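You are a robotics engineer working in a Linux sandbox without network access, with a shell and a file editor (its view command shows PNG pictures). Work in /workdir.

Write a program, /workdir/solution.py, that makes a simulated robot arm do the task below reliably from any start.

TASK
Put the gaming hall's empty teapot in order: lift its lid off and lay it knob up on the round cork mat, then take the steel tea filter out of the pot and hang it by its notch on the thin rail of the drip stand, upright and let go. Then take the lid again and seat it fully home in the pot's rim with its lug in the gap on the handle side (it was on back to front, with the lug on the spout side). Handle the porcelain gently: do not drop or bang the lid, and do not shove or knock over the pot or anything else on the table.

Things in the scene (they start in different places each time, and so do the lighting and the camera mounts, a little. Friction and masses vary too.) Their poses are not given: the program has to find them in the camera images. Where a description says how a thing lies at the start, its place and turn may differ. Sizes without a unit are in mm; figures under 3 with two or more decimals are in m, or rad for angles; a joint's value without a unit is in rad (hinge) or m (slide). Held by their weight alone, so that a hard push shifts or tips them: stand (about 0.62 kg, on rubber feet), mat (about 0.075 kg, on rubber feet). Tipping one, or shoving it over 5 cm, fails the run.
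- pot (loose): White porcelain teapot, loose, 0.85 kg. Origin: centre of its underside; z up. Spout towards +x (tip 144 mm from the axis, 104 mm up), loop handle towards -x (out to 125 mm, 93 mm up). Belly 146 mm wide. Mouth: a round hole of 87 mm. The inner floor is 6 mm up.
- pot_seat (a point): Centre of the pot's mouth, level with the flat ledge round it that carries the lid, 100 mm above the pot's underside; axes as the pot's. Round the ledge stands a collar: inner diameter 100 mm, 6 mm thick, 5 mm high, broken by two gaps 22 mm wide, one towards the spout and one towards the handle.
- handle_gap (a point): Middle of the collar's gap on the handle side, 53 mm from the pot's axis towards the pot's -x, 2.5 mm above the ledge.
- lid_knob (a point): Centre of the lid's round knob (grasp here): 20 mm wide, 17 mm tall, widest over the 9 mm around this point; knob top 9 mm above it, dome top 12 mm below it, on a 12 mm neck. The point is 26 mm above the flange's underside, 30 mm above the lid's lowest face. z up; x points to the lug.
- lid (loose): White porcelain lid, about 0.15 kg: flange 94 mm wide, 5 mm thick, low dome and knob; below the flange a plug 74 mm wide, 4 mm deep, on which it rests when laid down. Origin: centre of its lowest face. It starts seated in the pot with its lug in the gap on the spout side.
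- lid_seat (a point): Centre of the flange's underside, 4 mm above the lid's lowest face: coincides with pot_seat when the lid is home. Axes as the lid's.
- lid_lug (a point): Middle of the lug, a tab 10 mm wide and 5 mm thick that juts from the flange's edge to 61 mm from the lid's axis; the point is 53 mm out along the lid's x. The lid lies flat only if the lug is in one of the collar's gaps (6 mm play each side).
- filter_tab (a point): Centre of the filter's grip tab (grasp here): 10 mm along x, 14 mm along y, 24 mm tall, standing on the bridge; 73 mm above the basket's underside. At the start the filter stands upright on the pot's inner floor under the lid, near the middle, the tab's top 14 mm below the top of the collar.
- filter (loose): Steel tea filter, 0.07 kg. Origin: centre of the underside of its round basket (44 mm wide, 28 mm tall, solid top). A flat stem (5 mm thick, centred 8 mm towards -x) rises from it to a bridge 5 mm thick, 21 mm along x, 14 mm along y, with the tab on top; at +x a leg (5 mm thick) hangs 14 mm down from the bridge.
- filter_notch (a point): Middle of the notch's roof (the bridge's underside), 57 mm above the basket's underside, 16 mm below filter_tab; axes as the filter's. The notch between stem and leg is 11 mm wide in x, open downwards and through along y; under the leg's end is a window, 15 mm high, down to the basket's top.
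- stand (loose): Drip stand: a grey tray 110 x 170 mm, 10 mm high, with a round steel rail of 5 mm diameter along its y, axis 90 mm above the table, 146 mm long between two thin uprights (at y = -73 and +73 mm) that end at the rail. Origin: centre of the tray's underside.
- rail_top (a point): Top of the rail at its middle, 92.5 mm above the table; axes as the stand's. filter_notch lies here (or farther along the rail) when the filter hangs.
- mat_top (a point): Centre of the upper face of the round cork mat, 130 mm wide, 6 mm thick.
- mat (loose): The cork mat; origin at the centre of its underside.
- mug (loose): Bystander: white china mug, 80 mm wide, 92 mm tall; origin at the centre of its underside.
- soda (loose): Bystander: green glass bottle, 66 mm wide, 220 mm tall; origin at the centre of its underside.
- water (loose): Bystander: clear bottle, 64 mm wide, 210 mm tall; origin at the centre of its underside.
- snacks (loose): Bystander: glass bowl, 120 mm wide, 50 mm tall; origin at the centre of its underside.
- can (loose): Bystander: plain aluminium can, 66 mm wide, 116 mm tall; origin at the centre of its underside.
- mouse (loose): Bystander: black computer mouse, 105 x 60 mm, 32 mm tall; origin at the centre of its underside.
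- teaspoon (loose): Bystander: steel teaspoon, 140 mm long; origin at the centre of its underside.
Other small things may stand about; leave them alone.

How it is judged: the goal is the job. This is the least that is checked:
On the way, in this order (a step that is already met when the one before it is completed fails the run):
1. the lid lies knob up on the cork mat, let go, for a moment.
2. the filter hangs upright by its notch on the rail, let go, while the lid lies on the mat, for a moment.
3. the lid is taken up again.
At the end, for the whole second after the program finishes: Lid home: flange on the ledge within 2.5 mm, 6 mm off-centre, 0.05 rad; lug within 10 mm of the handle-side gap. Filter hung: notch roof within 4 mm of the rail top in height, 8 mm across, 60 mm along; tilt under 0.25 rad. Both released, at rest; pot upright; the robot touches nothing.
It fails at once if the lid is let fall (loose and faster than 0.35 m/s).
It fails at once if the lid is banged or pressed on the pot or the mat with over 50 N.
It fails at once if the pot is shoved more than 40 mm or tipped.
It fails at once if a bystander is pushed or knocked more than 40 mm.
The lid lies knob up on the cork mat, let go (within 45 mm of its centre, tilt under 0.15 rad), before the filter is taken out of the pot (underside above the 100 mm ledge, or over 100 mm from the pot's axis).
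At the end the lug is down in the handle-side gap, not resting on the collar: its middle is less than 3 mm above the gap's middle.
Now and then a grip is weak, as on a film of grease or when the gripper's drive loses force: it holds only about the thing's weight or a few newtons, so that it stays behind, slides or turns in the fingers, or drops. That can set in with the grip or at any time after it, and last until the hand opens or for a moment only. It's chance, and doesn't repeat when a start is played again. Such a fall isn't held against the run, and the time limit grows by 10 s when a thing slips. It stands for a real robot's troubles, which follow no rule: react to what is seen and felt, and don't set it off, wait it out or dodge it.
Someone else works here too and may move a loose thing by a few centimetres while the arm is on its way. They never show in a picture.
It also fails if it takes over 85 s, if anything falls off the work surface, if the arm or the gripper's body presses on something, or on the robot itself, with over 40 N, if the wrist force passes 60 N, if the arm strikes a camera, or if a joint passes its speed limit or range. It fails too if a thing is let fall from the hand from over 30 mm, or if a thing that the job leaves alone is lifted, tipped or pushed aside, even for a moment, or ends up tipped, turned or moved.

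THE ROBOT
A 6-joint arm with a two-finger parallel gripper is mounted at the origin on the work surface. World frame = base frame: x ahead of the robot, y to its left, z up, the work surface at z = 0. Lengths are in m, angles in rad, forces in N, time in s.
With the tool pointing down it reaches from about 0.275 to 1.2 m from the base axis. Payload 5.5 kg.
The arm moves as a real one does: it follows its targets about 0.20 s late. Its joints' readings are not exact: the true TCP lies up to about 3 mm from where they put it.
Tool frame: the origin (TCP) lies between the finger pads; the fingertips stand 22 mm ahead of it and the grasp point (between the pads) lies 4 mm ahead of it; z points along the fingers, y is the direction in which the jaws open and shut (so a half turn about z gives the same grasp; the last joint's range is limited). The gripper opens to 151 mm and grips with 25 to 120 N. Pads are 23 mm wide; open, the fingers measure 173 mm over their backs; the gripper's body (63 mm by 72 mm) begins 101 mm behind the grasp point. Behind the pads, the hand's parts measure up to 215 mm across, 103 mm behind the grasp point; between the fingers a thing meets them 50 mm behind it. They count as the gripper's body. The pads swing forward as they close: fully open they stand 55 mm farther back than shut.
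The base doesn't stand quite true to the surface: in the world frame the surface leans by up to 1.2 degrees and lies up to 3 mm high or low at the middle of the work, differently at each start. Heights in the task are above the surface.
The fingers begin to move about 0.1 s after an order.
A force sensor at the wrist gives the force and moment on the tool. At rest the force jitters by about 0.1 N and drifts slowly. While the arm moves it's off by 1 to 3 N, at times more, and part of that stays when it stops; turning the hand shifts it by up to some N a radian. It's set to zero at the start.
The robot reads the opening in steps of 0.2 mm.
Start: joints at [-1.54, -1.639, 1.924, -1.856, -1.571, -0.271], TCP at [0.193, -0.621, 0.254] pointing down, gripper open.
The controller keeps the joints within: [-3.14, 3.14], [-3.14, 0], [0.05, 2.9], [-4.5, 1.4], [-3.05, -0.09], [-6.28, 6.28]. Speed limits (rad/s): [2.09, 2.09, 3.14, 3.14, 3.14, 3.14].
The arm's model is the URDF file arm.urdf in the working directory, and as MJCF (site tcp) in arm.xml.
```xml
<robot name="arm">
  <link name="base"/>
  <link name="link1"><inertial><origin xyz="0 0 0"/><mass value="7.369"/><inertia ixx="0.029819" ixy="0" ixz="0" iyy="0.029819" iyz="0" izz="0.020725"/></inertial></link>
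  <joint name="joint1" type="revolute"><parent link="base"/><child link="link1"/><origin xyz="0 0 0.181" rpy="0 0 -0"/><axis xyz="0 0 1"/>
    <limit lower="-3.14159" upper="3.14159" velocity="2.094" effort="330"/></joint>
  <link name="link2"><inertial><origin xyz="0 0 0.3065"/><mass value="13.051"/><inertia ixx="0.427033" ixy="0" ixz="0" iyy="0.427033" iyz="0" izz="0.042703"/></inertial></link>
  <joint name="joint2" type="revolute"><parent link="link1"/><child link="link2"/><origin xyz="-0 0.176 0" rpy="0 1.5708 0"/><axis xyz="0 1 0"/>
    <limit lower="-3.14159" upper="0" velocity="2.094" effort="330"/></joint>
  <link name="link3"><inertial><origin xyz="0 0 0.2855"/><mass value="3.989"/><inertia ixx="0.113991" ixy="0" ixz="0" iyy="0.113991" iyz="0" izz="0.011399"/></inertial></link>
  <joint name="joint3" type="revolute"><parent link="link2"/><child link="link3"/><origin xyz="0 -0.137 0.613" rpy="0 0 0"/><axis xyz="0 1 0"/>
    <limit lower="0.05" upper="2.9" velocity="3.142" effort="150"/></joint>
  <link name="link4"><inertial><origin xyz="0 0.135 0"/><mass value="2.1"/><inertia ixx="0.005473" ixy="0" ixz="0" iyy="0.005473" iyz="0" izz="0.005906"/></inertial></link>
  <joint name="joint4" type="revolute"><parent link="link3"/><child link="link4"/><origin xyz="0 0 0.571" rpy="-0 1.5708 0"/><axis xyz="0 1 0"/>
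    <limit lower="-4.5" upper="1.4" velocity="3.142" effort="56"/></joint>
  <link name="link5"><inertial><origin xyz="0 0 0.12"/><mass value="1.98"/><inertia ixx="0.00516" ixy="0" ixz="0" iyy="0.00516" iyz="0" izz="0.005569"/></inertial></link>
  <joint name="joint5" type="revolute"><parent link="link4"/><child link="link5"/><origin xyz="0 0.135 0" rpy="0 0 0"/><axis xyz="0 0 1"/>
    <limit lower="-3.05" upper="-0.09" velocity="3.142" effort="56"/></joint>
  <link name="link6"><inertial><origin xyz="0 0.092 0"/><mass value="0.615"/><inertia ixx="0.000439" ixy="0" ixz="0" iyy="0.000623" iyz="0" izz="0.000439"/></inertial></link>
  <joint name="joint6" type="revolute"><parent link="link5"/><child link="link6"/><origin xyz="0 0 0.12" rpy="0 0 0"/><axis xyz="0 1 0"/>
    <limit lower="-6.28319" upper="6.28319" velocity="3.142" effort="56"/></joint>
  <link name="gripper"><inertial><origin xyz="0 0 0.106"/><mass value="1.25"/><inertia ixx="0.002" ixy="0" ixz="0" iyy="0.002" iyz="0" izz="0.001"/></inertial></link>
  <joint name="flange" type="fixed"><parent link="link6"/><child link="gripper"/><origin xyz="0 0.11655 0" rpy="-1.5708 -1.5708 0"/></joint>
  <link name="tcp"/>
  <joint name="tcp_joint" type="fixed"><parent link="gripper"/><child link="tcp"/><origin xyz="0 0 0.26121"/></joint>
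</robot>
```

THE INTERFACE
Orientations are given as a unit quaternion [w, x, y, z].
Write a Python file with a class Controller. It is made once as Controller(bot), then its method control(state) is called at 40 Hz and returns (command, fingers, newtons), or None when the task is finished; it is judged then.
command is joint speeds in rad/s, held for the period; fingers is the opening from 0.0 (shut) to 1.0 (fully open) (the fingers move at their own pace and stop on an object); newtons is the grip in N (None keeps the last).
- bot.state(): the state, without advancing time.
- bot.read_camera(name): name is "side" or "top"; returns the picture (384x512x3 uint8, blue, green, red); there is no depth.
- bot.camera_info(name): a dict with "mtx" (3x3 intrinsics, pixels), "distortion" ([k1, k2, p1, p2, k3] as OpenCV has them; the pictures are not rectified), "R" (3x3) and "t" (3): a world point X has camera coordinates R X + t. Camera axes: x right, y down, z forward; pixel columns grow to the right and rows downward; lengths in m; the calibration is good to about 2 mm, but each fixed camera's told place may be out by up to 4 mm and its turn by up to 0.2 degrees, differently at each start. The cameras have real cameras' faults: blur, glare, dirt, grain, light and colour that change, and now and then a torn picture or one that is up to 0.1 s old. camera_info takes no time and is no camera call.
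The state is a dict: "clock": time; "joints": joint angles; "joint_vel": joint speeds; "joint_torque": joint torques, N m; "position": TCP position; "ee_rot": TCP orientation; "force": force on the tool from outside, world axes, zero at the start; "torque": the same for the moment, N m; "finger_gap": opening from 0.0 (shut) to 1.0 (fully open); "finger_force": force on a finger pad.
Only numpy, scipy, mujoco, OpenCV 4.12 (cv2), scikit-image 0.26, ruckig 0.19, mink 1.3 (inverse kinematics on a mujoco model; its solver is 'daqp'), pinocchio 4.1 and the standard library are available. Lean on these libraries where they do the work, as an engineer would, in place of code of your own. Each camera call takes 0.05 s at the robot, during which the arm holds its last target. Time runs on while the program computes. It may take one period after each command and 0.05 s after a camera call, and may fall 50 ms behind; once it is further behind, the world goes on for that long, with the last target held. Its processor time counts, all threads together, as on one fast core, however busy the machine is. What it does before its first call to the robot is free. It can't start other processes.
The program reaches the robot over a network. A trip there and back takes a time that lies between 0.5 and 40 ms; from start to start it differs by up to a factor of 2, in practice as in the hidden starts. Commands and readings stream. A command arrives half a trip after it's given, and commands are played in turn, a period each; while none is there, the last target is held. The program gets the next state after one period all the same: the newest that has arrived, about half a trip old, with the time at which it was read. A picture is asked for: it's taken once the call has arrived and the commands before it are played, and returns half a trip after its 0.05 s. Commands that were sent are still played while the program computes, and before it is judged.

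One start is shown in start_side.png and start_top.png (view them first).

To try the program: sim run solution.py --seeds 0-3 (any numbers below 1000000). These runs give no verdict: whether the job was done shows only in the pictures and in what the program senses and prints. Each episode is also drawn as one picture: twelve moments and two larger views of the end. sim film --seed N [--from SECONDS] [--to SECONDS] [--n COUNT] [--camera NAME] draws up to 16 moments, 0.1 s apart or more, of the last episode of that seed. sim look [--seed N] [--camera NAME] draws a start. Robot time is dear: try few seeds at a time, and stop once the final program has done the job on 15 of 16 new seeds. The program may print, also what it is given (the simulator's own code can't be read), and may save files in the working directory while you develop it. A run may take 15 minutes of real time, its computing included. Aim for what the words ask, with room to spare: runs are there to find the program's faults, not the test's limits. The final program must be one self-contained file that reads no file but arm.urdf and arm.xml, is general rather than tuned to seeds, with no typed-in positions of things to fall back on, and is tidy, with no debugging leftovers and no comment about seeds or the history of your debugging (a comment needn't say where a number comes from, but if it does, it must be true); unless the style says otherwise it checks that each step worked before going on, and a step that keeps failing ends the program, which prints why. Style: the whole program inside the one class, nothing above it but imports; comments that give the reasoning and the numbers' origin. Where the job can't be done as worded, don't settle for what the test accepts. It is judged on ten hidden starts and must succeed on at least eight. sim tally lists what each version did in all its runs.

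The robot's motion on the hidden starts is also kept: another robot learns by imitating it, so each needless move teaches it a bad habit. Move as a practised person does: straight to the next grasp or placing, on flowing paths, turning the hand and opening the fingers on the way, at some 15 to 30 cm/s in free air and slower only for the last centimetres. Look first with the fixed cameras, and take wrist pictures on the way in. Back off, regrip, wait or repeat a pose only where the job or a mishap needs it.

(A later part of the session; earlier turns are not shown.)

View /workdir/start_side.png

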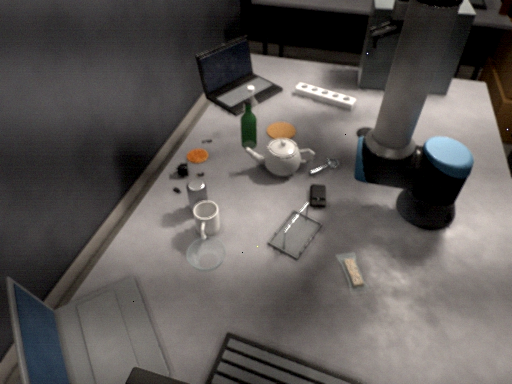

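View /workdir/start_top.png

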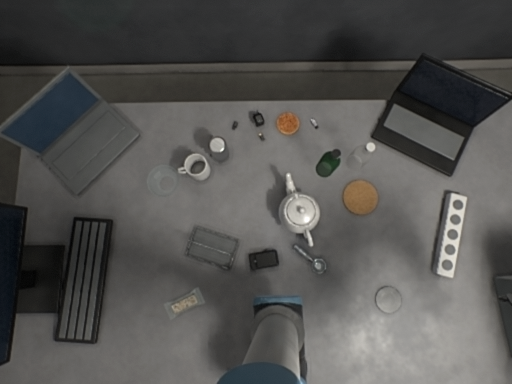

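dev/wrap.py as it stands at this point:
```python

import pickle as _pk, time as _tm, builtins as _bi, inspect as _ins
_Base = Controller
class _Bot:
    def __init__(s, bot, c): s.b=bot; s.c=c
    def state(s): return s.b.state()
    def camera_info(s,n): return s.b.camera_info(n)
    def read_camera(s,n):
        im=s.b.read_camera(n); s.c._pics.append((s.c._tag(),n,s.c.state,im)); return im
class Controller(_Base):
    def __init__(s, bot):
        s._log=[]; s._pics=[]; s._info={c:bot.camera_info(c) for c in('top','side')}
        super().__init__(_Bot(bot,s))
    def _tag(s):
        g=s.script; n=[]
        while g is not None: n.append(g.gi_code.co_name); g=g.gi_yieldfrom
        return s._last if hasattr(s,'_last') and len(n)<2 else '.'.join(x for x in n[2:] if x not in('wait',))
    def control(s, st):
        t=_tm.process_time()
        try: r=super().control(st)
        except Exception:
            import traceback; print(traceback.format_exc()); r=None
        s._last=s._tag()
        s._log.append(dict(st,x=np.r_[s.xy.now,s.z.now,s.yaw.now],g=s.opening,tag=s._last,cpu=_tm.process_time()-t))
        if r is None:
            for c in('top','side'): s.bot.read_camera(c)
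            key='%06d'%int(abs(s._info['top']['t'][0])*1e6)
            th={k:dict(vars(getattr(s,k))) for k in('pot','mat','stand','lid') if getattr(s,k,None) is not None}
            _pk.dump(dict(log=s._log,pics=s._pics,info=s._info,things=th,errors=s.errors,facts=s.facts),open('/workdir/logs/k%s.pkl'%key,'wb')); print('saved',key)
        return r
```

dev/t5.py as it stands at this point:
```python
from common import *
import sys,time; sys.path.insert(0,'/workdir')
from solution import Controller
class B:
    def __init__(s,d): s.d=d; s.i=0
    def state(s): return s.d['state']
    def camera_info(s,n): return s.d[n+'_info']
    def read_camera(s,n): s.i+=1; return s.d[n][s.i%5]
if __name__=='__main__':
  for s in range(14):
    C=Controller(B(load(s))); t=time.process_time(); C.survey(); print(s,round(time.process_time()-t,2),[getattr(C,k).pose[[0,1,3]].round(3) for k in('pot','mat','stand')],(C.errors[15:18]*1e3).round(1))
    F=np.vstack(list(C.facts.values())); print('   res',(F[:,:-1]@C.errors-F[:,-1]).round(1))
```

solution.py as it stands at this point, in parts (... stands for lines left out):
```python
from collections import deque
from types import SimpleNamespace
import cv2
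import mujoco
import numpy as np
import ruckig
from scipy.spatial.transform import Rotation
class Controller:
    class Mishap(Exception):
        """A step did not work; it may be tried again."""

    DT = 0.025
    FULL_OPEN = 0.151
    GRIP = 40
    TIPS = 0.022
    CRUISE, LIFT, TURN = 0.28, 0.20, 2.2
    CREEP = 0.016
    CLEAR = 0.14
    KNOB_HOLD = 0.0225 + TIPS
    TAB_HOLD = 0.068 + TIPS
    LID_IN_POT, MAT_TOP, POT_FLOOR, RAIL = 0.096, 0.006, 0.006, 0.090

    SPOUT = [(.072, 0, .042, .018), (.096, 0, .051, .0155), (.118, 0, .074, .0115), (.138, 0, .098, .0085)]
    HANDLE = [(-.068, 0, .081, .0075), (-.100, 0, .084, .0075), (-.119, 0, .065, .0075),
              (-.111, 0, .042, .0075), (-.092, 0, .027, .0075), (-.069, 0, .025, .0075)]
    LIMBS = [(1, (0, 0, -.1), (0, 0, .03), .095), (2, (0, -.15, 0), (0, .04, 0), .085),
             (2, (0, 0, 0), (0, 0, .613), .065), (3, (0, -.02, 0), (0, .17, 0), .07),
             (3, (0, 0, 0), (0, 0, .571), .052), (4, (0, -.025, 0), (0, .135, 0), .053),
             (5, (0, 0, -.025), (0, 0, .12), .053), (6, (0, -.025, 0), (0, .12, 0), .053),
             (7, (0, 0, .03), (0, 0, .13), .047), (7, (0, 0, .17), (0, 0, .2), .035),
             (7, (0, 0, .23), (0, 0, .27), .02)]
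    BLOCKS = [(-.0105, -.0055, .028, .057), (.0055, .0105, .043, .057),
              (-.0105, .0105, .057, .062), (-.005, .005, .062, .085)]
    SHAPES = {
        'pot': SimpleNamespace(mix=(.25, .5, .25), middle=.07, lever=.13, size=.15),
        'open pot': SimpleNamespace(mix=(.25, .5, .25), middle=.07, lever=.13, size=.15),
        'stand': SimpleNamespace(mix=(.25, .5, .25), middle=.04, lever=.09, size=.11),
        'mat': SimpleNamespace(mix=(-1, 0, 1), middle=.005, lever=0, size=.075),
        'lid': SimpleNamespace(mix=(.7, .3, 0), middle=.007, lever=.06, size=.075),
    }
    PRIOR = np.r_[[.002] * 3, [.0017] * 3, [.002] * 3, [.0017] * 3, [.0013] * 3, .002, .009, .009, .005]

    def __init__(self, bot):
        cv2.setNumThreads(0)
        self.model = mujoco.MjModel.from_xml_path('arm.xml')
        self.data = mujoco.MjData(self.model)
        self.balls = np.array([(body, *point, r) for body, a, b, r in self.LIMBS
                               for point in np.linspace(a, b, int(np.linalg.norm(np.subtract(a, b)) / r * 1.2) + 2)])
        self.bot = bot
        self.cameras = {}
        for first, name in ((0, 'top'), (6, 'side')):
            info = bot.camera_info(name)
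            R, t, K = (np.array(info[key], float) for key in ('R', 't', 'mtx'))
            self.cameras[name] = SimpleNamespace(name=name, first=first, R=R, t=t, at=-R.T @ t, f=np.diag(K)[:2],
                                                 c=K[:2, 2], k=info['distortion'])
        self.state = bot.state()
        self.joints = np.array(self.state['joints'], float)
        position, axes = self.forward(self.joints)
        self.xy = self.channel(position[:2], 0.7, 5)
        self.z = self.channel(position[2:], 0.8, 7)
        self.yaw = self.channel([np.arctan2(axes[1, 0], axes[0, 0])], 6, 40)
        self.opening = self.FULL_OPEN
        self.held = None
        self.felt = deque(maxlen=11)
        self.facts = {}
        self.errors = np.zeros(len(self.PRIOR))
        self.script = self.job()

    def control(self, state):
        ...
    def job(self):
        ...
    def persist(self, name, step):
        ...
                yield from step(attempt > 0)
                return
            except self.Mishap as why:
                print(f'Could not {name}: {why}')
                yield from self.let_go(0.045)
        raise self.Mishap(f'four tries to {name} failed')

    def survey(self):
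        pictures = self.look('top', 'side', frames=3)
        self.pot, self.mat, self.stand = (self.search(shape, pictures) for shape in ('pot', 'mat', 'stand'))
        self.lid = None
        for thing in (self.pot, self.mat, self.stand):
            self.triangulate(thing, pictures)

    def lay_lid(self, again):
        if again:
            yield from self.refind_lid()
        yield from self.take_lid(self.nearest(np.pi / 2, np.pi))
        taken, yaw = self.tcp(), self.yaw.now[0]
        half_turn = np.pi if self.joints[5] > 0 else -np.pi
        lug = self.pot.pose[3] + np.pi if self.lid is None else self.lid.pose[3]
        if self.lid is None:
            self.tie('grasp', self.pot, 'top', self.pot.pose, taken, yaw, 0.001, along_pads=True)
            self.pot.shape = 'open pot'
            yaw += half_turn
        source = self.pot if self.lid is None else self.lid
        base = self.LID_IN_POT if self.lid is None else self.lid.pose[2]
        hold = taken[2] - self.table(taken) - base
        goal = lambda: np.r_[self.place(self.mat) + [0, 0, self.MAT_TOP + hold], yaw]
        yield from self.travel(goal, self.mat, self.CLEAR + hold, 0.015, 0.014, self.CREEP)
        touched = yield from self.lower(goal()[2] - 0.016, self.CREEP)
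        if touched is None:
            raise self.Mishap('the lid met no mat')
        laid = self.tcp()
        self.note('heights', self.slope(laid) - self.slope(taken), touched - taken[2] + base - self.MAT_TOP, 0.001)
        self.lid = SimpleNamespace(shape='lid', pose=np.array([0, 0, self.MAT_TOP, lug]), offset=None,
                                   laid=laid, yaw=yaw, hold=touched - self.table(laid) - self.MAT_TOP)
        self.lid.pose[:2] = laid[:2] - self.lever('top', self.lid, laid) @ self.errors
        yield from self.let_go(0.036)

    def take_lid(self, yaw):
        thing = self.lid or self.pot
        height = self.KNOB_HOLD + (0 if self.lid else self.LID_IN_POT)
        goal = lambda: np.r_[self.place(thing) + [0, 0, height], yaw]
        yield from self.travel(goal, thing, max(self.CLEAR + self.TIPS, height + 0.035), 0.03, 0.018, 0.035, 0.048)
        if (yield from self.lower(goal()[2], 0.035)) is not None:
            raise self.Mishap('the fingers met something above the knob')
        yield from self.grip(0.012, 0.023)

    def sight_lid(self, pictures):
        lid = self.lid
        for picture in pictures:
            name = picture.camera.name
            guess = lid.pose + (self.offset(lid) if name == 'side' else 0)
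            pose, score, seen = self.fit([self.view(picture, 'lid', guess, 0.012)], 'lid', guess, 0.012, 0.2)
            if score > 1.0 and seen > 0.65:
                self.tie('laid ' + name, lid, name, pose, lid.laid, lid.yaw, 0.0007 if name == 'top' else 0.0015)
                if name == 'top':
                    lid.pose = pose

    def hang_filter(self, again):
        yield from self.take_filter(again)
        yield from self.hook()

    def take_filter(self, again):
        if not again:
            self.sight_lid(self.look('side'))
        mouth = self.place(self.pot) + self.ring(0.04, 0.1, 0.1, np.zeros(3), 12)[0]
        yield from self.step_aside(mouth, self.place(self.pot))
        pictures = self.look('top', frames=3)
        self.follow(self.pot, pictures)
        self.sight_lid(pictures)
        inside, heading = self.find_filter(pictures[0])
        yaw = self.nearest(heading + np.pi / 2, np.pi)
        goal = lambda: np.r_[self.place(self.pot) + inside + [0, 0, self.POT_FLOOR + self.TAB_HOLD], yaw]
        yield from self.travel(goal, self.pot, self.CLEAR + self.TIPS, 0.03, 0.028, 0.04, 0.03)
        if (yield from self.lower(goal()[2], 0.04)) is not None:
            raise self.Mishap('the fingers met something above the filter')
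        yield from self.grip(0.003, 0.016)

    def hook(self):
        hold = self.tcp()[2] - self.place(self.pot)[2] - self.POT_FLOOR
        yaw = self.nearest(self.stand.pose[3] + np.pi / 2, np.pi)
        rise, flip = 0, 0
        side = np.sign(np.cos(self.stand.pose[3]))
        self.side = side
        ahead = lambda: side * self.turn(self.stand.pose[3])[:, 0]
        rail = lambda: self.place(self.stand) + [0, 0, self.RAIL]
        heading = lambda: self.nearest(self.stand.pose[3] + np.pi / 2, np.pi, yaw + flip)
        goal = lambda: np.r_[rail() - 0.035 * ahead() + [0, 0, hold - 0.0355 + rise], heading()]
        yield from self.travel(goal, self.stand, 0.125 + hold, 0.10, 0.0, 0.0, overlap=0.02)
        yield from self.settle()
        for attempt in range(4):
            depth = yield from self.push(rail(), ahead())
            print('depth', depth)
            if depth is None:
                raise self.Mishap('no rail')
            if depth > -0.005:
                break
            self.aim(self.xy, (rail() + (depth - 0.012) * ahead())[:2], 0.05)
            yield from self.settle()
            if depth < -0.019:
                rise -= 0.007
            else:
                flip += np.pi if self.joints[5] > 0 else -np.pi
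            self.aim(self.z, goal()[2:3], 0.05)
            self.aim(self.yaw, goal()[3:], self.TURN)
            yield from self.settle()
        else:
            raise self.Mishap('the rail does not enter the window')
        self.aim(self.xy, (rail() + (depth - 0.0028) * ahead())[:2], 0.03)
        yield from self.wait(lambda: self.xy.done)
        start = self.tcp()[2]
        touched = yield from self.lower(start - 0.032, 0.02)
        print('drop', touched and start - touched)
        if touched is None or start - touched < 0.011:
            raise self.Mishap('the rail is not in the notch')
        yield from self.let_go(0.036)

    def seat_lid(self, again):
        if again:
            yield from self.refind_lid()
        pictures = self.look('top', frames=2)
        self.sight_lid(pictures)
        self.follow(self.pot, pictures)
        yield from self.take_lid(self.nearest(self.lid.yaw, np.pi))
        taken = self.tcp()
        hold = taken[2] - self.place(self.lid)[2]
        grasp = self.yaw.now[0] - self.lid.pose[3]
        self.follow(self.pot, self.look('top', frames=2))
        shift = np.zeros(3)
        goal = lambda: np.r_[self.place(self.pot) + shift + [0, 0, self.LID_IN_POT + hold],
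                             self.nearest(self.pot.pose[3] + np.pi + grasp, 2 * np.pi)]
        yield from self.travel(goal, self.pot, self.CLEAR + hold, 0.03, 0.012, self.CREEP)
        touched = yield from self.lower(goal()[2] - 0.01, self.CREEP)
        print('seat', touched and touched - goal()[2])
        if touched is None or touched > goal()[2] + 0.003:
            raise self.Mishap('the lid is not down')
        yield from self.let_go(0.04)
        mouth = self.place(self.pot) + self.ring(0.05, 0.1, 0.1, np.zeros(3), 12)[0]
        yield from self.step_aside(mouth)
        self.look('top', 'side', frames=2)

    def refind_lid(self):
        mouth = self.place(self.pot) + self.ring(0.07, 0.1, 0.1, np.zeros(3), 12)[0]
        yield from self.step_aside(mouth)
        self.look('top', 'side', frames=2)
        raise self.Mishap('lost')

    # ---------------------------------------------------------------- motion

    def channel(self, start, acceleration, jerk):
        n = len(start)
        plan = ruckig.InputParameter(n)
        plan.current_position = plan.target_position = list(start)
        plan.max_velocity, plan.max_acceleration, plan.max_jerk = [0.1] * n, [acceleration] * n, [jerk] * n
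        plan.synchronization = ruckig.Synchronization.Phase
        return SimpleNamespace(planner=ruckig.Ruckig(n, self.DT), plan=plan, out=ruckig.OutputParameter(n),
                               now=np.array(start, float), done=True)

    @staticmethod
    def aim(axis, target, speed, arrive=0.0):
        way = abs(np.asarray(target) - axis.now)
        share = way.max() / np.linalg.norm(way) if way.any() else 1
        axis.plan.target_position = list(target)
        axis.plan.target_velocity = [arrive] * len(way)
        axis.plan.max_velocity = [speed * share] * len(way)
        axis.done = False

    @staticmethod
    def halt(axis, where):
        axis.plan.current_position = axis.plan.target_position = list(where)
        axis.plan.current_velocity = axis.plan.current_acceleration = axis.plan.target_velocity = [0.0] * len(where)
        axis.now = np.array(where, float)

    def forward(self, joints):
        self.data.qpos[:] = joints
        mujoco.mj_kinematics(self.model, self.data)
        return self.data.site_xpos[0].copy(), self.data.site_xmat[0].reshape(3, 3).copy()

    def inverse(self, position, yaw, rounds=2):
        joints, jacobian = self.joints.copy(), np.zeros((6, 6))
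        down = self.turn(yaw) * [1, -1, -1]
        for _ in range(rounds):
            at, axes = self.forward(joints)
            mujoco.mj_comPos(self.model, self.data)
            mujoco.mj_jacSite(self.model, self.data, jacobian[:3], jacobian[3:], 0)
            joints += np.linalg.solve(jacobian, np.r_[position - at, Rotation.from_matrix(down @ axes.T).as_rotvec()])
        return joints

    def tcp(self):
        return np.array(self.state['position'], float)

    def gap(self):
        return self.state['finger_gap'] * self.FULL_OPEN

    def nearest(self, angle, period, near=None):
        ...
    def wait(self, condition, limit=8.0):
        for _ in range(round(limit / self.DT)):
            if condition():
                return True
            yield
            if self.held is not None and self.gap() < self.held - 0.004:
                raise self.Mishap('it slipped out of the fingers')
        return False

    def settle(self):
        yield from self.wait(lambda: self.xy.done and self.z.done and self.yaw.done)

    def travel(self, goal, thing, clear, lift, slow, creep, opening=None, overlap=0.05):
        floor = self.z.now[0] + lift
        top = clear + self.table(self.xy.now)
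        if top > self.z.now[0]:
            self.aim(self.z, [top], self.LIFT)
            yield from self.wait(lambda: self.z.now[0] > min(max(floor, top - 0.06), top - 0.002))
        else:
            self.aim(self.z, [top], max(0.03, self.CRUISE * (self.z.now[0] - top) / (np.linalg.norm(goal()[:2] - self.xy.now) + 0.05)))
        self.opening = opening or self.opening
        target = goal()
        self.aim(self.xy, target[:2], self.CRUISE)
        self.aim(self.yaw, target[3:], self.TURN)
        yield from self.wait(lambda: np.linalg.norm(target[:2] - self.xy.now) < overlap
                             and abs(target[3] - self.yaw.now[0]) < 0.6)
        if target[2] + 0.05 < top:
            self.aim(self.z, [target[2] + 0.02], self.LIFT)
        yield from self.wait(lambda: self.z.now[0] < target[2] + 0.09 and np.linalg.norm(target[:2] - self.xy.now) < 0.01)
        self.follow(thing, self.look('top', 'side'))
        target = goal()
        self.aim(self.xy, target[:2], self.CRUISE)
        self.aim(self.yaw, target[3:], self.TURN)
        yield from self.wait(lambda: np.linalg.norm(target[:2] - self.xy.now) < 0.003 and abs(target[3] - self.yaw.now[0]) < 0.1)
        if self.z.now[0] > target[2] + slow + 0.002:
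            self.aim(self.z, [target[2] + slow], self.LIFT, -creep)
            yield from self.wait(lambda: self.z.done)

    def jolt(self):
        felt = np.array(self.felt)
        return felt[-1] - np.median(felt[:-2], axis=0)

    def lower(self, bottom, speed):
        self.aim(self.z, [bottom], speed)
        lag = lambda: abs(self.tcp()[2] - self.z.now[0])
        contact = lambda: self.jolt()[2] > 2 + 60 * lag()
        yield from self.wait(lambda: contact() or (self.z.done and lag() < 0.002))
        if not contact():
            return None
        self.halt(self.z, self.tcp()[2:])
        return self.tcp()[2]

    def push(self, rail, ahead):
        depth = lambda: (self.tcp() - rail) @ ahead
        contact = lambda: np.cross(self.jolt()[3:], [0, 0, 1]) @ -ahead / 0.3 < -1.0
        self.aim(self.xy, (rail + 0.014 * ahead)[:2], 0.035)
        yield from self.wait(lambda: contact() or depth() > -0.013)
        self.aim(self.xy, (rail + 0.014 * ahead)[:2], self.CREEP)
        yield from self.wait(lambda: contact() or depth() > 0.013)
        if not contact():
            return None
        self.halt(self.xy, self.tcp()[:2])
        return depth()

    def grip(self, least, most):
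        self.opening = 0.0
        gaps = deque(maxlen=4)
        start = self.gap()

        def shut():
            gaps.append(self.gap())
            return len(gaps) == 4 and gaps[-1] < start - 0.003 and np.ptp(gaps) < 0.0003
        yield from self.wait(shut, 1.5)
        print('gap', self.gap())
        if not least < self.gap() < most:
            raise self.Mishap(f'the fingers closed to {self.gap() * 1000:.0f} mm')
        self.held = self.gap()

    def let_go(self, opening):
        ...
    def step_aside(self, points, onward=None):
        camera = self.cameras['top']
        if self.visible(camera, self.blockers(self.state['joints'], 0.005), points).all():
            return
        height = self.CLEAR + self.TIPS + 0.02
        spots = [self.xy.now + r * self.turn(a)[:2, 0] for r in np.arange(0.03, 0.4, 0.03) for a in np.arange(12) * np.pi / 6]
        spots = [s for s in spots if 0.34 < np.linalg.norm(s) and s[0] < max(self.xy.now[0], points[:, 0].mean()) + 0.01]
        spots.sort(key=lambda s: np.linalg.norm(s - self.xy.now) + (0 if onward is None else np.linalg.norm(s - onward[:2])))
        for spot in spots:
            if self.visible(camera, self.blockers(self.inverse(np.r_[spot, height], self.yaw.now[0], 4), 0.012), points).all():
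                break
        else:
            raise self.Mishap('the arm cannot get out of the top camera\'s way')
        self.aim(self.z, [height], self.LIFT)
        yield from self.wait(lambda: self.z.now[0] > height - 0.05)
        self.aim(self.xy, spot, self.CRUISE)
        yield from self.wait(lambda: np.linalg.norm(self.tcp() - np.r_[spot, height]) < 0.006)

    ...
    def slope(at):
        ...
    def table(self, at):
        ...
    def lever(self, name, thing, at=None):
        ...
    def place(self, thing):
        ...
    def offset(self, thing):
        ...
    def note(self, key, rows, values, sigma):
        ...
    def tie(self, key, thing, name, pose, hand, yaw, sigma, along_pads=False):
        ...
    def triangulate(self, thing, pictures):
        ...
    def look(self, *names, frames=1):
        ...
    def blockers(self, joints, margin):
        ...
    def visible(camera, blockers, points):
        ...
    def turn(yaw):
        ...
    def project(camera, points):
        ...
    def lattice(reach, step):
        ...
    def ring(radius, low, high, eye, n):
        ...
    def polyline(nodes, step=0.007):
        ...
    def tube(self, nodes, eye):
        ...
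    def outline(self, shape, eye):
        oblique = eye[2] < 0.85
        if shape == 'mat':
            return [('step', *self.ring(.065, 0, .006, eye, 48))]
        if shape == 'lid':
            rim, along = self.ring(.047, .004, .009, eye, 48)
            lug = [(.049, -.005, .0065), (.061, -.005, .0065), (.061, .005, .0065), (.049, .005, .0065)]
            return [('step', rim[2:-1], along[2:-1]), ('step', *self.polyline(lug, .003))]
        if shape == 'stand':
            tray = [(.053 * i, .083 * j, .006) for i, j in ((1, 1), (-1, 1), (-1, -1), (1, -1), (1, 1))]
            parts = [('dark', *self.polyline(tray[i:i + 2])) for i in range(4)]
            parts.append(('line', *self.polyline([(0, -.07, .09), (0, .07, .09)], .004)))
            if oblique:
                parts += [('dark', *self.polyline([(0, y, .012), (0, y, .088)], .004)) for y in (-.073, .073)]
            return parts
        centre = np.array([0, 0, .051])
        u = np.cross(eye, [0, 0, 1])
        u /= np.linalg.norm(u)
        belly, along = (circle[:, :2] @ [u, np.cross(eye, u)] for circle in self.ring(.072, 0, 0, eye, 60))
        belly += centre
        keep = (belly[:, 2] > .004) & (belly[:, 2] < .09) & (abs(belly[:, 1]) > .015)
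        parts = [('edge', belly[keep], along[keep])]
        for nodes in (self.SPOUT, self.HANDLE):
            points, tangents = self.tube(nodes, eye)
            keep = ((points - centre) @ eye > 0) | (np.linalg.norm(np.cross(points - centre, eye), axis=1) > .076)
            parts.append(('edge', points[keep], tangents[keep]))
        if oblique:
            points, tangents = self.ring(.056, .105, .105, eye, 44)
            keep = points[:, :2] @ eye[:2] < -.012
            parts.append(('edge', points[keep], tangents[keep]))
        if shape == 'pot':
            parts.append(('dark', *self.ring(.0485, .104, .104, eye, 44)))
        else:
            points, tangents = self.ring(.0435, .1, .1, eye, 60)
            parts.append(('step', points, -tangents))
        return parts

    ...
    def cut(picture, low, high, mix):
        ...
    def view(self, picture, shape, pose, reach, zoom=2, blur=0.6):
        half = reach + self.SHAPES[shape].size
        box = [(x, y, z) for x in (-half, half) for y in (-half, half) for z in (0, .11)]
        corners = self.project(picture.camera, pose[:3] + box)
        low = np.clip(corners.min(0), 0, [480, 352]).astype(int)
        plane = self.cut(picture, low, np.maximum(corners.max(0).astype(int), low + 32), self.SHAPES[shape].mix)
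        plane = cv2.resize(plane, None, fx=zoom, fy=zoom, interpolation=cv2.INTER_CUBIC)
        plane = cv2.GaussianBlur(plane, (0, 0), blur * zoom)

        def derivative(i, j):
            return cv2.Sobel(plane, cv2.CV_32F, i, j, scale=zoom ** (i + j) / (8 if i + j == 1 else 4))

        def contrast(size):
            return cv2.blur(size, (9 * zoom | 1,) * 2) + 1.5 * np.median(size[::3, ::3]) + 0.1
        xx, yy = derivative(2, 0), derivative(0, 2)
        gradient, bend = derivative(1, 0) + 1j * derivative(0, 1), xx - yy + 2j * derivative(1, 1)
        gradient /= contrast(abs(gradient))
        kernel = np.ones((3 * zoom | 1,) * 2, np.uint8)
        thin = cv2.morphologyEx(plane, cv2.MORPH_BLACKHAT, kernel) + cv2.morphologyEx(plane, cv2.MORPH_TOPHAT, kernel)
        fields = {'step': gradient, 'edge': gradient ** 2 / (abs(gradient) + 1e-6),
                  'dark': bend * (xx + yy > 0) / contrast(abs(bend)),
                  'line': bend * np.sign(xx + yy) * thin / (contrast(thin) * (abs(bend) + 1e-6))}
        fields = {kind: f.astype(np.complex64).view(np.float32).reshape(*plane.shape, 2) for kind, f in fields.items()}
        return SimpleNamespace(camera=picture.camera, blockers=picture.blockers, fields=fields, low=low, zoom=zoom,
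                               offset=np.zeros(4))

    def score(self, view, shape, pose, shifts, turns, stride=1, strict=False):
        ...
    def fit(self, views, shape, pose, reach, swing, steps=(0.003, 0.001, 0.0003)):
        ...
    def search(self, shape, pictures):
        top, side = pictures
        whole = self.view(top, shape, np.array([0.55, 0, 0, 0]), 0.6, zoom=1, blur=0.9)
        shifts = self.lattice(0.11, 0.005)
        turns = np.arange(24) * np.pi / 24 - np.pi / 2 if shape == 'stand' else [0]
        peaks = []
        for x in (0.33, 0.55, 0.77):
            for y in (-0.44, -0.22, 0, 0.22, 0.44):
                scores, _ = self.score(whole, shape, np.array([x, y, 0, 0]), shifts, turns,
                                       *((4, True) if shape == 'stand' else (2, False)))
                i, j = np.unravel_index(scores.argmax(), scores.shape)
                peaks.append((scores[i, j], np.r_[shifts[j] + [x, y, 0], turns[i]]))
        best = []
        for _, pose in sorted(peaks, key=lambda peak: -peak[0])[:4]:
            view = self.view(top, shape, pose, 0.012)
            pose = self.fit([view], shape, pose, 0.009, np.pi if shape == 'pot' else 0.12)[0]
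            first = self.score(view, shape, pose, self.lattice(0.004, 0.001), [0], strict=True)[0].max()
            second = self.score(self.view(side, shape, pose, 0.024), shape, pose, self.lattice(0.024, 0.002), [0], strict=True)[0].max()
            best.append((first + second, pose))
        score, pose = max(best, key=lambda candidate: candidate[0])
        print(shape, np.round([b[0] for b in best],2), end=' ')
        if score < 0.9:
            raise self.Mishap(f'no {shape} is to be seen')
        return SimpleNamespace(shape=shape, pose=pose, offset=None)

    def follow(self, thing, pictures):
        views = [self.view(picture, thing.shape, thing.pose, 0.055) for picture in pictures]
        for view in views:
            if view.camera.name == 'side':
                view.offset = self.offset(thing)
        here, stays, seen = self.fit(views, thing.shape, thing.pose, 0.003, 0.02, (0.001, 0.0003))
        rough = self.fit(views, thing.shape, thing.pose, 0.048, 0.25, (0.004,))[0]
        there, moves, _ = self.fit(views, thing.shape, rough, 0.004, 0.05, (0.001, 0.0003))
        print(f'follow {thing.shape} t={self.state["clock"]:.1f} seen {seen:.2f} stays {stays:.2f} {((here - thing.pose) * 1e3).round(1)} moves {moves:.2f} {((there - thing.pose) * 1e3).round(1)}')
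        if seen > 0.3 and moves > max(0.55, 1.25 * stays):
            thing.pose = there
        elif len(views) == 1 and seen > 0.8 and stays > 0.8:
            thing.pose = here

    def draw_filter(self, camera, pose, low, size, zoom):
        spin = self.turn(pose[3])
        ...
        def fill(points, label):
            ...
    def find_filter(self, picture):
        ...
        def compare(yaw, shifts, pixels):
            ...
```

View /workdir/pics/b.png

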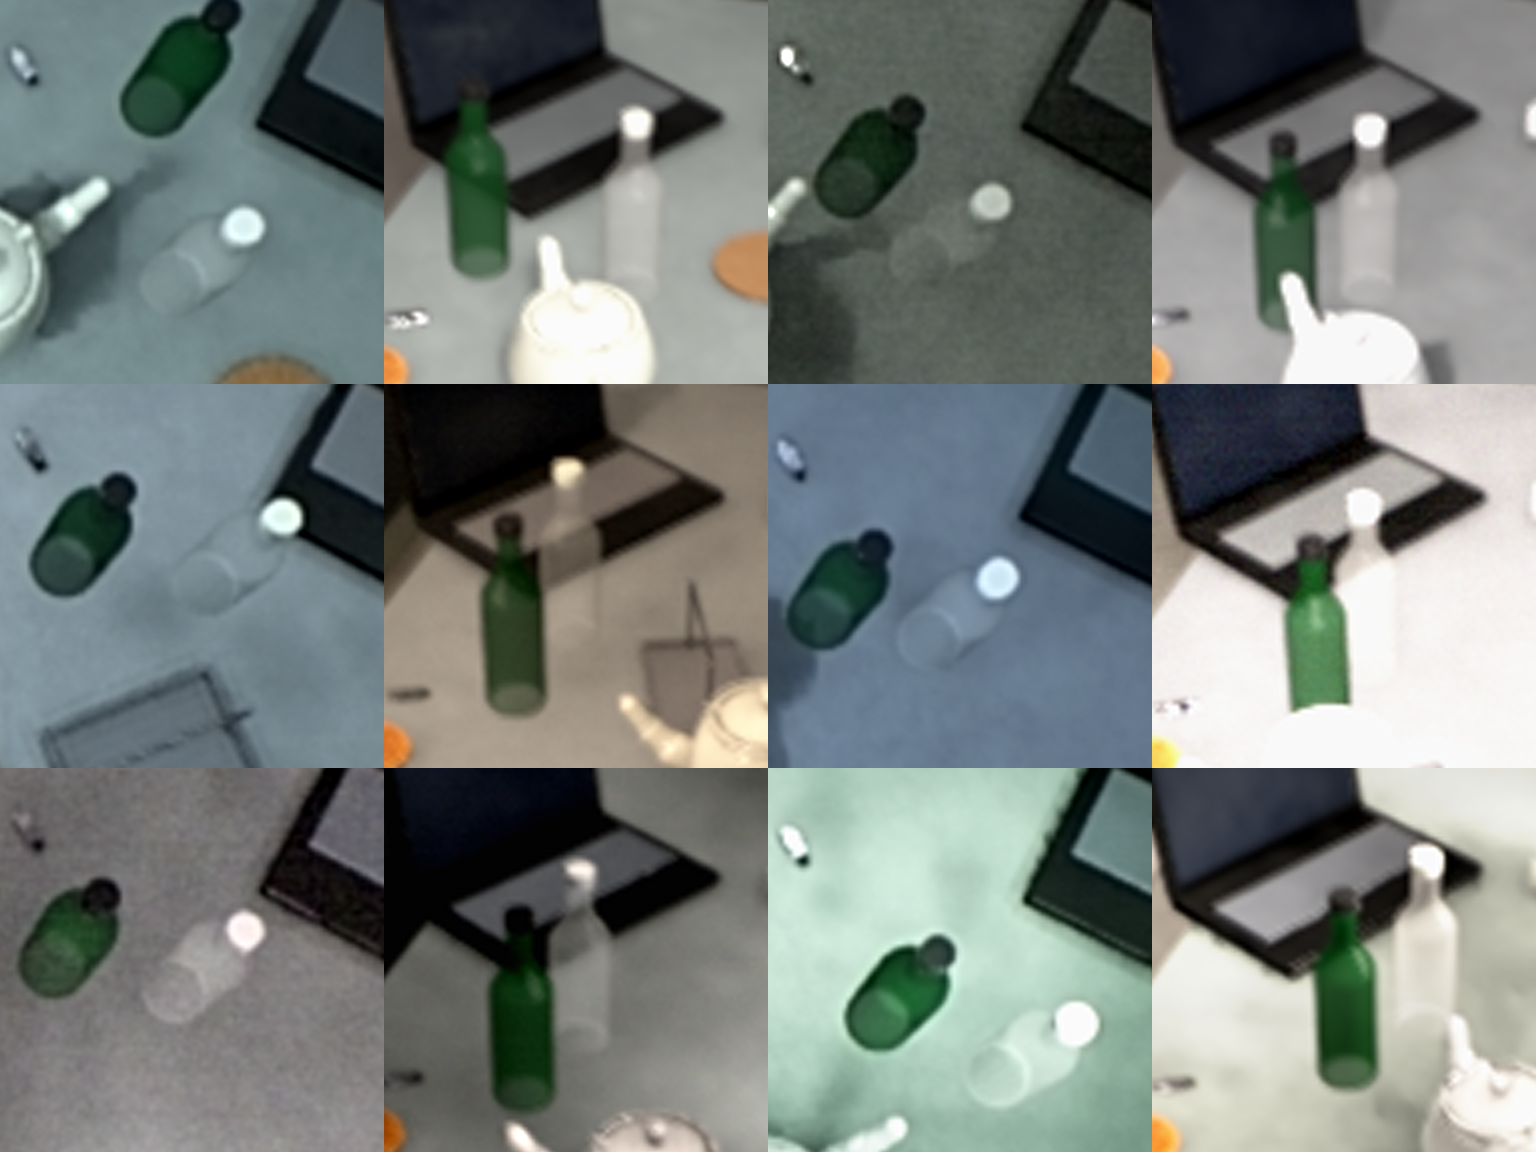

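```bash
cd /workdir; python - <<'E'
s=open('solution.py').read()
def rep(a,b,n=1):
    global s
    assert s.count(a)>=1,a
    s=s.replace(a,b)
def between(a,b,new):
    global s
    i=s.index(a); j=s.index(b,i); s=s[:i]+new+s[j:]
between("    SHAPES = {","    PRIOR =","""    SHAPES = {
        'pot': SimpleNamespace(mix=(.25, .5, .25), middle=.07, lever=.13, size=.15, tall=.11),
        'open pot': SimpleNamespace(mix=(.25, .5, .25), middle=.07, lever=.13, size=.15, tall=.11),
        'stand': SimpleNamespace(mix=(.25, .5, .25), middle=.04, lever=.09, size=.11, tall=.11),
        'mat': SimpleNamespace(mix=(-1, 0, 1), middle=.005, lever=0, size=.08, tall=.06),
        'lid': SimpleNamespace(mix=(.7, .3, 0), middle=.007, lever=.06, size=.08, tall=.06),
        'soda': SimpleNamespace(mix=(-.5, 0, -.5), middle=.08, lever=0, size=.06, tall=.23),
        'water': SimpleNamespace(mix=(.25, .5, .25), middle=.2, lever=0, size=.06, tall=.23),
    }
""")
rep("for z in (0, .11)]","for z in (0, self.SHAPES[shape].tall)]")
rep("""        if shape == 'lid':
            rim,""","""        if shape == 'soda':
            sides, along = self.tube([(0, 0, .01, .033), (0, 0, .13, .033)], eye)
            foot, round_foot = self.ring(.033, 0, 0, eye, 24)
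            near = foot @ eye > 0
            return [('step', sides, along), ('step', foot[near], round_foot[near])]
        if shape == 'water':
            return [('step', *self.ring(.0155, .193, .21, eye, 24))]
        if shape == 'lid':
            rim,""")
between("    def survey(self):","    # ---------------------------------------------------------------- motion",'''    def survey(self):
        pictures = self.look('top', 'side', frames=3)
        self.pot, self.mat, self.stand = (self.search(shape, pictures) for shape in ('pot', 'mat', 'stand'))
        for thing in (self.pot, self.mat, self.stand):
            if thing.score < 0.9:
                raise self.Mishap(f'no {thing.shape} is to be seen')
            self.triangulate(thing, pictures)
        self.bottles = [self.search(shape, pictures).pose[:2] for shape in ('soda', 'water')]
        self.lid = None

    def lay_lid(self, again):
        if again:
            yield from self.refind_lid()
        yield from self.take_lid(self.nearest(np.pi / 2, np.pi))
        taken, yaw = self.tcp(), self.yaw.now[0]
        source = self.lid or self.pot
        base = self.lid.pose[2] if self.lid else self.LID_IN_POT
        hold = taken[2] - self.place(source)[2] - (0 if self.lid else self.LID_IN_POT)
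        self.tie('grasp', source, 'top', source.pose, taken, yaw, 0.001, along_pads=True)
        turn = self.nearest(self.pot.pose[3] + np.pi - source.pose[3], 2 * np.pi, np.copysign(0.1, self.joints[5]))
        self.pot.shape = 'open pot'
        goal = lambda: np.r_[self.place(self.mat) + [0, 0, self.MAT_TOP + hold], yaw + turn]
        yield from self.travel(goal, self.mat, self.CLEAR + hold, 0.06 if self.lid else 0.012, 0.014, self.CREEP)
        touched = yield from self.lower(goal()[2] - 0.016, self.CREEP)
        if touched is None:
            raise self.Mishap('the lid met no mat')
        laid = self.tcp()
        print('mat touch', touched - goal()[2], self.slid)
        if not (self.slid or self.lid):
            self.note('heights', self.slope(laid) - self.slope(taken), touched - taken[2] + base - self.MAT_TOP, 0.001)
        self.lid = SimpleNamespace(shape='lid', pose=np.array([0, 0, self.MAT_TOP, source.pose[3] + turn]), offset=None,
                                   laid=laid, yaw=yaw + turn)
        self.lid.pose[:2] = laid[:2] - self.lever('top', self.lid, laid) @ self.errors
        yield from self.let_go(0.036)

    def take_lid(self, yaw):
        thing = self.lid or self.pot
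        height = self.KNOB_HOLD + (0 if self.lid else self.LID_IN_POT)
        goal = lambda: np.r_[self.place(thing) + [0, 0, height], yaw]
        yield from self.travel(goal, thing, max(self.CLEAR + self.TIPS, height + 0.04), 0.022, 0.018, 0.035, 0.048)
        if (yield from self.lower(goal()[2], 0.035)) is not None:
            raise self.Mishap('the fingers met something above the knob')
        yield from self.grip(0.012, 0.023)

    def sight_lid(self, pictures):
        lid = self.lid
        for picture in pictures:
            name = picture.camera.name
            guess = lid.pose + (self.offset(lid) if name == 'side' else 0)
            pose, score, seen = self.fit([self.view(picture, 'lid', guess, 0.012)], 'lid', guess, 0.012, 0.3)
            print('sight', name, round(score, 2), round(seen, 2), ((pose - guess) * 1e3).round(1))
            if score > 1.0 and seen > 0.65:
                self.tie('laid ' + name, lid, name, pose, lid.laid, lid.yaw, 0.0007 if name == 'top' else 0.0015)
                if name == 'top':
                    lid.pose = pose

    def hang_filter(self, again):
        yield from self.take_filter(again)
        yield from self.hook()

    def take_filter(self, again):
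        if not again:
            self.sight_lid(self.look('side'))
        yield from self.step_aside(self.circle(self.pot, 0.04, 0.1), self.place(self.pot))
        pictures = self.look('top', frames=3)
        self.follow(self.pot, pictures)
        self.sight_lid(pictures)
        inside, heading = self.find_filter(pictures[0])
        yaw = self.nearest(heading + np.pi / 2, np.pi)
        goal = lambda: np.r_[self.place(self.pot) + inside + [0, 0, self.POT_FLOOR + self.TAB_HOLD], yaw]
        yield from self.travel(goal, self.pot, self.CLEAR + self.TIPS, 0.025, 0.026, 0.04, 0.03)
        if (yield from self.lower(goal()[2], 0.04)) is not None:
            raise self.Mishap('the fingers met something above the filter')
        yield from self.grip(0.003, 0.016)

    def leg_side(self):
        yield
        return 1

    def hook(self):
        hold = self.tcp()[2] - self.place(self.pot)[2] - self.POT_FLOOR
        yaw = self.nearest(self.stand.pose[3] + np.pi / 2, np.pi)
        rail = lambda: self.place(self.stand) + [0, 0, self.RAIL]
        goal = lambda: np.r_[rail() + [0, 0, hold + 0.035], self.nearest(self.stand.pose[3] + np.pi / 2, np.pi, yaw)]
        yield from self.travel(goal, self.stand, self.RAIL + 0.035 + hold, 0.09, 0.0, 0.0)
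        ahead = self.turn(goal()[3])[:, 1] * (yield from self.leg_side())
        self.aim(self.xy, (rail() - 0.035 * ahead)[:2], self.CRUISE)
        yield from self.wait(lambda: (self.xy.now - rail()[:2]) @ ahead[:2] < -0.008)
        self.aim(self.z, [rail()[2] + hold - 0.0355], self.LIFT)
        yield from self.wait(lambda: self.z.done and self.tcp()[2] < self.z.now[0] + 0.012)
        yield from self.thread(rail(), ahead)
        start = self.tcp()[2]
        touched = yield from self.lower(start - 0.032, 0.022)
        print('drop', touched and start - touched, 'rail', touched and touched - (rail()[2] + hold - 0.0545))
        self.label = ahead, self.yaw.now[0], touched and touched - hold + 0.0545 - self.RAIL
        if touched is None or start - touched < 0.011:
            raise self.Mishap('the rail is not in the notch')
        yield from self.let_go(0.036)

    def thread(self, rail, ahead):
        level = False
        for _ in range(6):
            met = yield from self.push(rail + 0.014 * ahead, rail - 0.008 * ahead, ahead)
            if met is None:
                raise self.Mishap('the filter met no rail')
            depth = (met - rail) @ ahead
            print('depth', depth)
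            if depth > -0.004:
                self.aim(self.xy, (met - 0.0028 * ahead)[:2], 0.03)
                yield from self.wait(lambda: self.xy.done)
                return
            self.aim(self.xy, (met - 0.004 * ahead)[:2], 0.05)
            yield from self.settle()
            if depth < -0.019 and not level:
                self.aim(self.z, self.z.now - 0.008, 0.05)
            elif level:
                self.aim(self.yaw, self.yaw.now + np.copysign(np.pi, self.joints[5]), self.TURN)
            else:
                start = self.tcp()[2]
                touched = yield from self.lower(start + 0.03, self.CREEP)
                print('rise', touched and touched - start)
                if touched is None:
                    raise self.Mishap('the basket met no rail')
                self.aim(self.z, [touched - 0.005], 0.05)
                level = True
                if touched - start < 0.007:
                    yield from self.settle()
                    self.aim(self.yaw, self.yaw.now + np.copysign(np.pi, self.joints[5]), self.TURN)
            yield from self.settle()
        raise self.Mishap('the rail does not enter the window')

    def seat_lid(self, again):
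        if again:
            yield from self.refind_lid()
        else:
            pictures = self.look('top', frames=2)
            self.sight_lid(pictures)
            self.follow(self.pot, pictures)
        yield from self.take_lid(self.nearest(self.lid.yaw, np.pi))
        hold = self.tcp()[2] - self.place(self.lid)[2]
        grasp = self.yaw.now[0] - self.lid.pose[3]
        self.follow(self.pot, self.look('top', frames=2))
        goal = lambda: np.r_[self.place(self.pot) + [0, 0, self.LID_IN_POT + hold],
                             self.nearest(self.pot.pose[3] + np.pi + grasp, 2 * np.pi)]
        yield from self.travel(goal, self.pot, self.CLEAR + hold, 0.06, 0.011, self.CREEP)
        yield from self.bed(goal()[2])
        yield from self.let_go(0.04)
        yield from self.step_aside(self.circle(self.pot, 0.05, 0.1))
        self.look('top', 'side', frames=2)

    def bed(self, home):
        for _ in range(5):
            touched = yield from self.lower(home - 0.012, self.CREEP)
            if touched is None:
                raise self.Mishap('the lid met no pot')
            print('seat', touched - home, self.slid)
            if touched < home + 0.0025:
                return
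            rest = np.median(np.array(self.felt)[:-3], axis=0)
            yield from self.wait(lambda: False, 0.1)
            force, moment = np.split(np.mean(np.array(self.felt)[-4:], axis=0) - rest, 2)
            moment -= np.cross([0, 0, -self.WRIST], force)
            away = np.array([moment[1], -moment[0], 0])
            print('away', away / force[2], force)
            away /= np.linalg.norm(away)
            self.aim(self.z, [touched + 0.0012], 0.03)
            yield from self.wait(lambda: False, 0.45)
            met = yield from self.push(self.tcp() + 0.0045 * away, self.tcp(), away)
            if met is not None:
                self.aim(self.xy, (met - 0.002 * away)[:2], 0.03)
                yield from self.wait(lambda: False, 0.3)
                yield from self.lower(home - 0.012, self.CREEP)
                return
        raise self.Mishap('the lid stays on the collar')

    def refind_lid(self):
        yield from self.step_aside(self.circle(self.pot, 0.07, 0.1))
        self.look('top', 'side', frames=2)
        raise self.Mishap('lost')

    def circle(self, thing, radius, height):
        return self.place(thing) + self.ring(radius, height, height, np.zeros(3), 12)[0]

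''')
rep("    TIPS = 0.022\n","    TIPS = 0.022\n    WRIST = 0.29\n")
rep("        self.held = None\n        self.felt","        self.held, self.slid = None, False\n        self.felt")
rep("""            if self.held is not None and self.gap() < self.held - 0.004:
                raise self.Mishap('it slipped out of the fingers')
""","""            if self.held is not None:
                self.slid |= bool(abs(self.gap() - self.held) > 0.0008 or self.state['finger_force'] < self.GRIP / 2)
                if self.gap() < 0.003:
                    raise self.Mishap('it slipped out of the fingers')
""")
rep("self.held = self.gap()","self.held, self.slid = self.gap(), False")
between("    def travel(self","    def jolt(",'''    def detour(self, start, end):
        way = end - start
        for bottle in sorted(self.bottles, key=np.linalg.norm):
            closest = start + way * np.clip((bottle - start) @ way / (way @ way + 1e-9), 0, 1)
            room = min(0.12, np.linalg.norm(bottle - start) - 0.01, np.linalg.norm(bottle - end) - 0.01)
            if np.linalg.norm(bottle - closest) < room:
                aside = np.array([-way[1], way[0]]) / np.linalg.norm(way)
                return bottle - 0.145 * aside * np.sign(aside @ bottle)
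        return None

    def travel(self, goal, thing, clear, lift, slow, creep, opening=None):
        target = goal()
        left = lambda point: np.linalg.norm(point[:2] - self.xy.now)
        unturned = lambda: abs(target[3] - self.yaw.now[0])
        top = clear + max(self.table(self.xy.now), self.table(target))
        if top > self.z.now[0]:
            free = min(self.z.now[0] + lift, top - 0.005)
            self.aim(self.z, [top], self.LIFT)
            yield from self.wait(lambda: self.z.now[0] > free)
        else:
            self.aim(self.z, [top], max(0.03, self.CRUISE * (self.z.now[0] - top) / (left(target) + 0.03)))
        self.opening = opening or self.opening
        via = self.detour(self.xy.now, target[:2])
        self.aim(self.yaw, target[3:], min(self.TURN, 0.2 + 1.3 * unturned() / (left(target) / self.CRUISE + 0.1)))
        if via is not None:
            print('via', via)
            self.aim(self.xy, via, self.CRUISE)
            yield from self.wait(lambda: left(via) < 0.06)
        self.aim(self.xy, target[:2], self.CRUISE)
        yield from self.wait(lambda: left(target) < 0.05 and unturned() < 0.7)
        slow += 0.008 * (self.slid and self.held is not None and creep > 0)
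        self.aim(self.z, [target[2] + slow], self.LIFT, -creep)
        yield from self.wait(lambda: (self.z.done and creep > 0) or (left(target) < 0.006 and self.z.now[0] < target[2] + 0.08))
        blockers, rim = self.blockers(self.state['joints'], 0), self.circle(thing, 0.07, 0.03)
        names = [name for name in self.cameras if self.visible(self.cameras[name], blockers, rim).mean() > 0.3]
        if self.follow(thing, self.look(*names)):
            target = goal()
            self.aim(self.z, [max(self.z.now[0] - 0.02, min(top, target[2] + 0.04))], self.LIFT)
            self.aim(self.xy, target[:2], self.CRUISE)
            self.aim(self.yaw, target[3:], self.TURN)
            yield from self.wait(lambda: left(target) < 0.005 and unturned() < 0.1)
            self.aim(self.z, [target[2] + slow], self.LIFT, -creep)
        yield from self.wait(lambda: self.z.done)

''')
between("    def lower(self","    def grip(",'''    def lower(self, bottom, speed):
        sense = np.sign(self.z.now[0] - bottom)
        self.aim(self.z, [bottom], speed)
        lag = lambda: abs(self.tcp()[2] - self.z.now[0])
        contact = lambda: sense * self.jolt()[2] > 2 + 60 * lag()
        yield from self.wait(lambda: contact() or (self.z.done and lag() < 0.002))
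        if not contact():
            return None
        self.halt(self.z, self.tcp()[2:])
        return self.tcp()[2]

    def push(self, end, slow, ahead):
        contact = lambda: np.cross(self.jolt()[3:], [0, 0, 1]) @ ahead / self.WRIST > 1.0
        self.aim(self.xy, end[:2], 0.03)
        yield from self.wait(lambda: contact() or (self.xy.now - slow[:2]) @ ahead[:2] > -0.001)
        self.aim(self.xy, end[:2], self.CREEP)
        yield from self.wait(lambda: contact() or (self.tcp() - end) @ ahead > -0.0005, 3)
        if not contact():
            return None
        self.halt(self.xy, self.tcp()[:2])
        return self.tcp()

''')
rep("""        spots = [s for s in spots if 0.34 < np.linalg.norm(s) and s[0] < max(self.xy.now[0], points[:, 0].mean()) + 0.01]
""","""        spots = [s for s in spots if 0.34 < np.linalg.norm(s) < 0.8 and self.detour(self.xy.now, s) is None
                 and min(np.linalg.norm(s - bottle) for bottle in self.bottles) > 0.13]
""")
rep("""        if score < 0.9:
            raise self.Mishap(f'no {shape} is to be seen')
        return SimpleNamespace(shape=shape, pose=pose, offset=None)""","""        return SimpleNamespace(shape=shape, pose=pose, offset=None, score=score)""")
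rep("""            thing.pose = there
        elif len(views) == 1 and seen > 0.8 and stays > 0.8:
            thing.pose = here
""","""            thing.pose = there
            return True
        if len(pictures[0].frames) > 1 and seen > 0.8 and stays > 0.8:
            thing.pose = here
        return False
""")
rep("""    def follow(self, thing, pictures):
""","""    def follow(self, thing, pictures):
        if not pictures:
            return False
""")
rep("for x in (0.33, 0.55, 0.77):","for x in (0.34, 0.56, 0.78):")
open('solution.py','w').write(s)
w=open('dev/wrap.py').read()
w=w.replace("facts=s.facts)","facts=s.facts,label=getattr(s,'label',None),bottles=s.bottles)")
open('dev/wrap.py','w').write(w)
E
cat > dev/hook1.py <<'E'
    def leg_side(s):
        yield from s.wait(lambda: False, .3)
        s.look('side',frames=3)
        return 1
E
sed -i "s/for k in('pot','mat','stand')\],/for k in('pot','mat','stand')],np.round(C.bottles,2).tolist(),/" dev/t5.py; python dev/t5.py | grep -v res | sed 's/.*soda/soda/; s/\[array.*)\]//'
```

```text
soda [4.61 1.61 1.28 1.12] water [4.05 4.06 1.36 2.24] 0 0.79  [[0.85, -0.27], [0.68, -0.28]] [-0.5  4.4  0.5]
soda [4.84 1.65 0.85 1.24] water [4.03 1.63 1.98 1.63] 1 0.63  [[0.75, -0.22], [0.68, -0.31]] [ 1.1 -3.5  0. ]
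soda [3.16 1.92 1.58 0.97] water [4.17 2.09 1.57 1.55] 2 0.65  [[0.77, -0.2], [0.69, -0.27]] [-0.9 14.4  0.4]
soda [5.07 1.63 1.22 0.66] water [3.57 1.62 1.85 1.78] 3 0.65  [[0.77, -0.18], [0.75, -0.31]] [-0.2  1.6 -0.5]
soda [4.38 1.19 0.94 1.08] water [3.57 2.15 1.49 2.15] 4 0.62  [[0.76, -0.22], [0.66, -0.3]] [-0.1 -0.5 -0.4]
soda [4.08 1.07 1.27 0.97] water [4.14 1.75 2.23 1.39] 5 0.63  [[0.72, -0.17], [0.7, -0.27]] [-0.4  5.6 22.5]
soda [3.88 0.74 0.84 0.97] water [2.61 1.42 1.61 1.13] 6 0.65  [[0.75, -0.17], [0.73, -0.28]] [-0.   0.7 -7.9]
soda [5.28 1.73 1.36 1.59] water [3.46 3.46 1.61 1.46] 7 0.64  [[0.74, -0.21], [0.67, -0.28]] [ 0.   5.7 14.6]
soda [4.8  1.47 1.67 1.47] water [2.68 2.2  1.24 1.6 ] 8 0.64  [[0.71, -0.22], [0.69, -0.32]] [ 0.9  4.4 -1.2]
soda [4.71 1.34 1.32 1.44] water [4.13 1.92 1.5  1.1 ] 9 0.64  [[0.72, -0.18], [0.72, -0.28]] [ -1.1   7.5 -12. ]
soda [4.48 1.59 1.22 1.35] water [3.94 1.56 1.36 3.95] 10 0.63  [[0.73, -0.23], [0.7, -0.32]] [-0.9  1.1 22.9]
soda [4.86 1.03 1.31 2.18] water [3.61 3.61 1.65 1.37] 11 0.63  [[0.71, -0.22], [0.65, -0.33]] [-0.2  3.8 -1.8]
soda [4.82 2.06 1.99 0.74] water [2.59 1.31 2.12 1.46] 12 0.69  [[0.71, -0.2], [0.7, -0.32]] [ 0.4  2.1 -8.1]
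soda [4.64 2.07 1.18 2.07] water [3.82 1.9  2.09 1.27] 13 0.68  [[0.77, -0.22], [0.68, -0.29]] [ 0.1 -1.6 -3.7]
```

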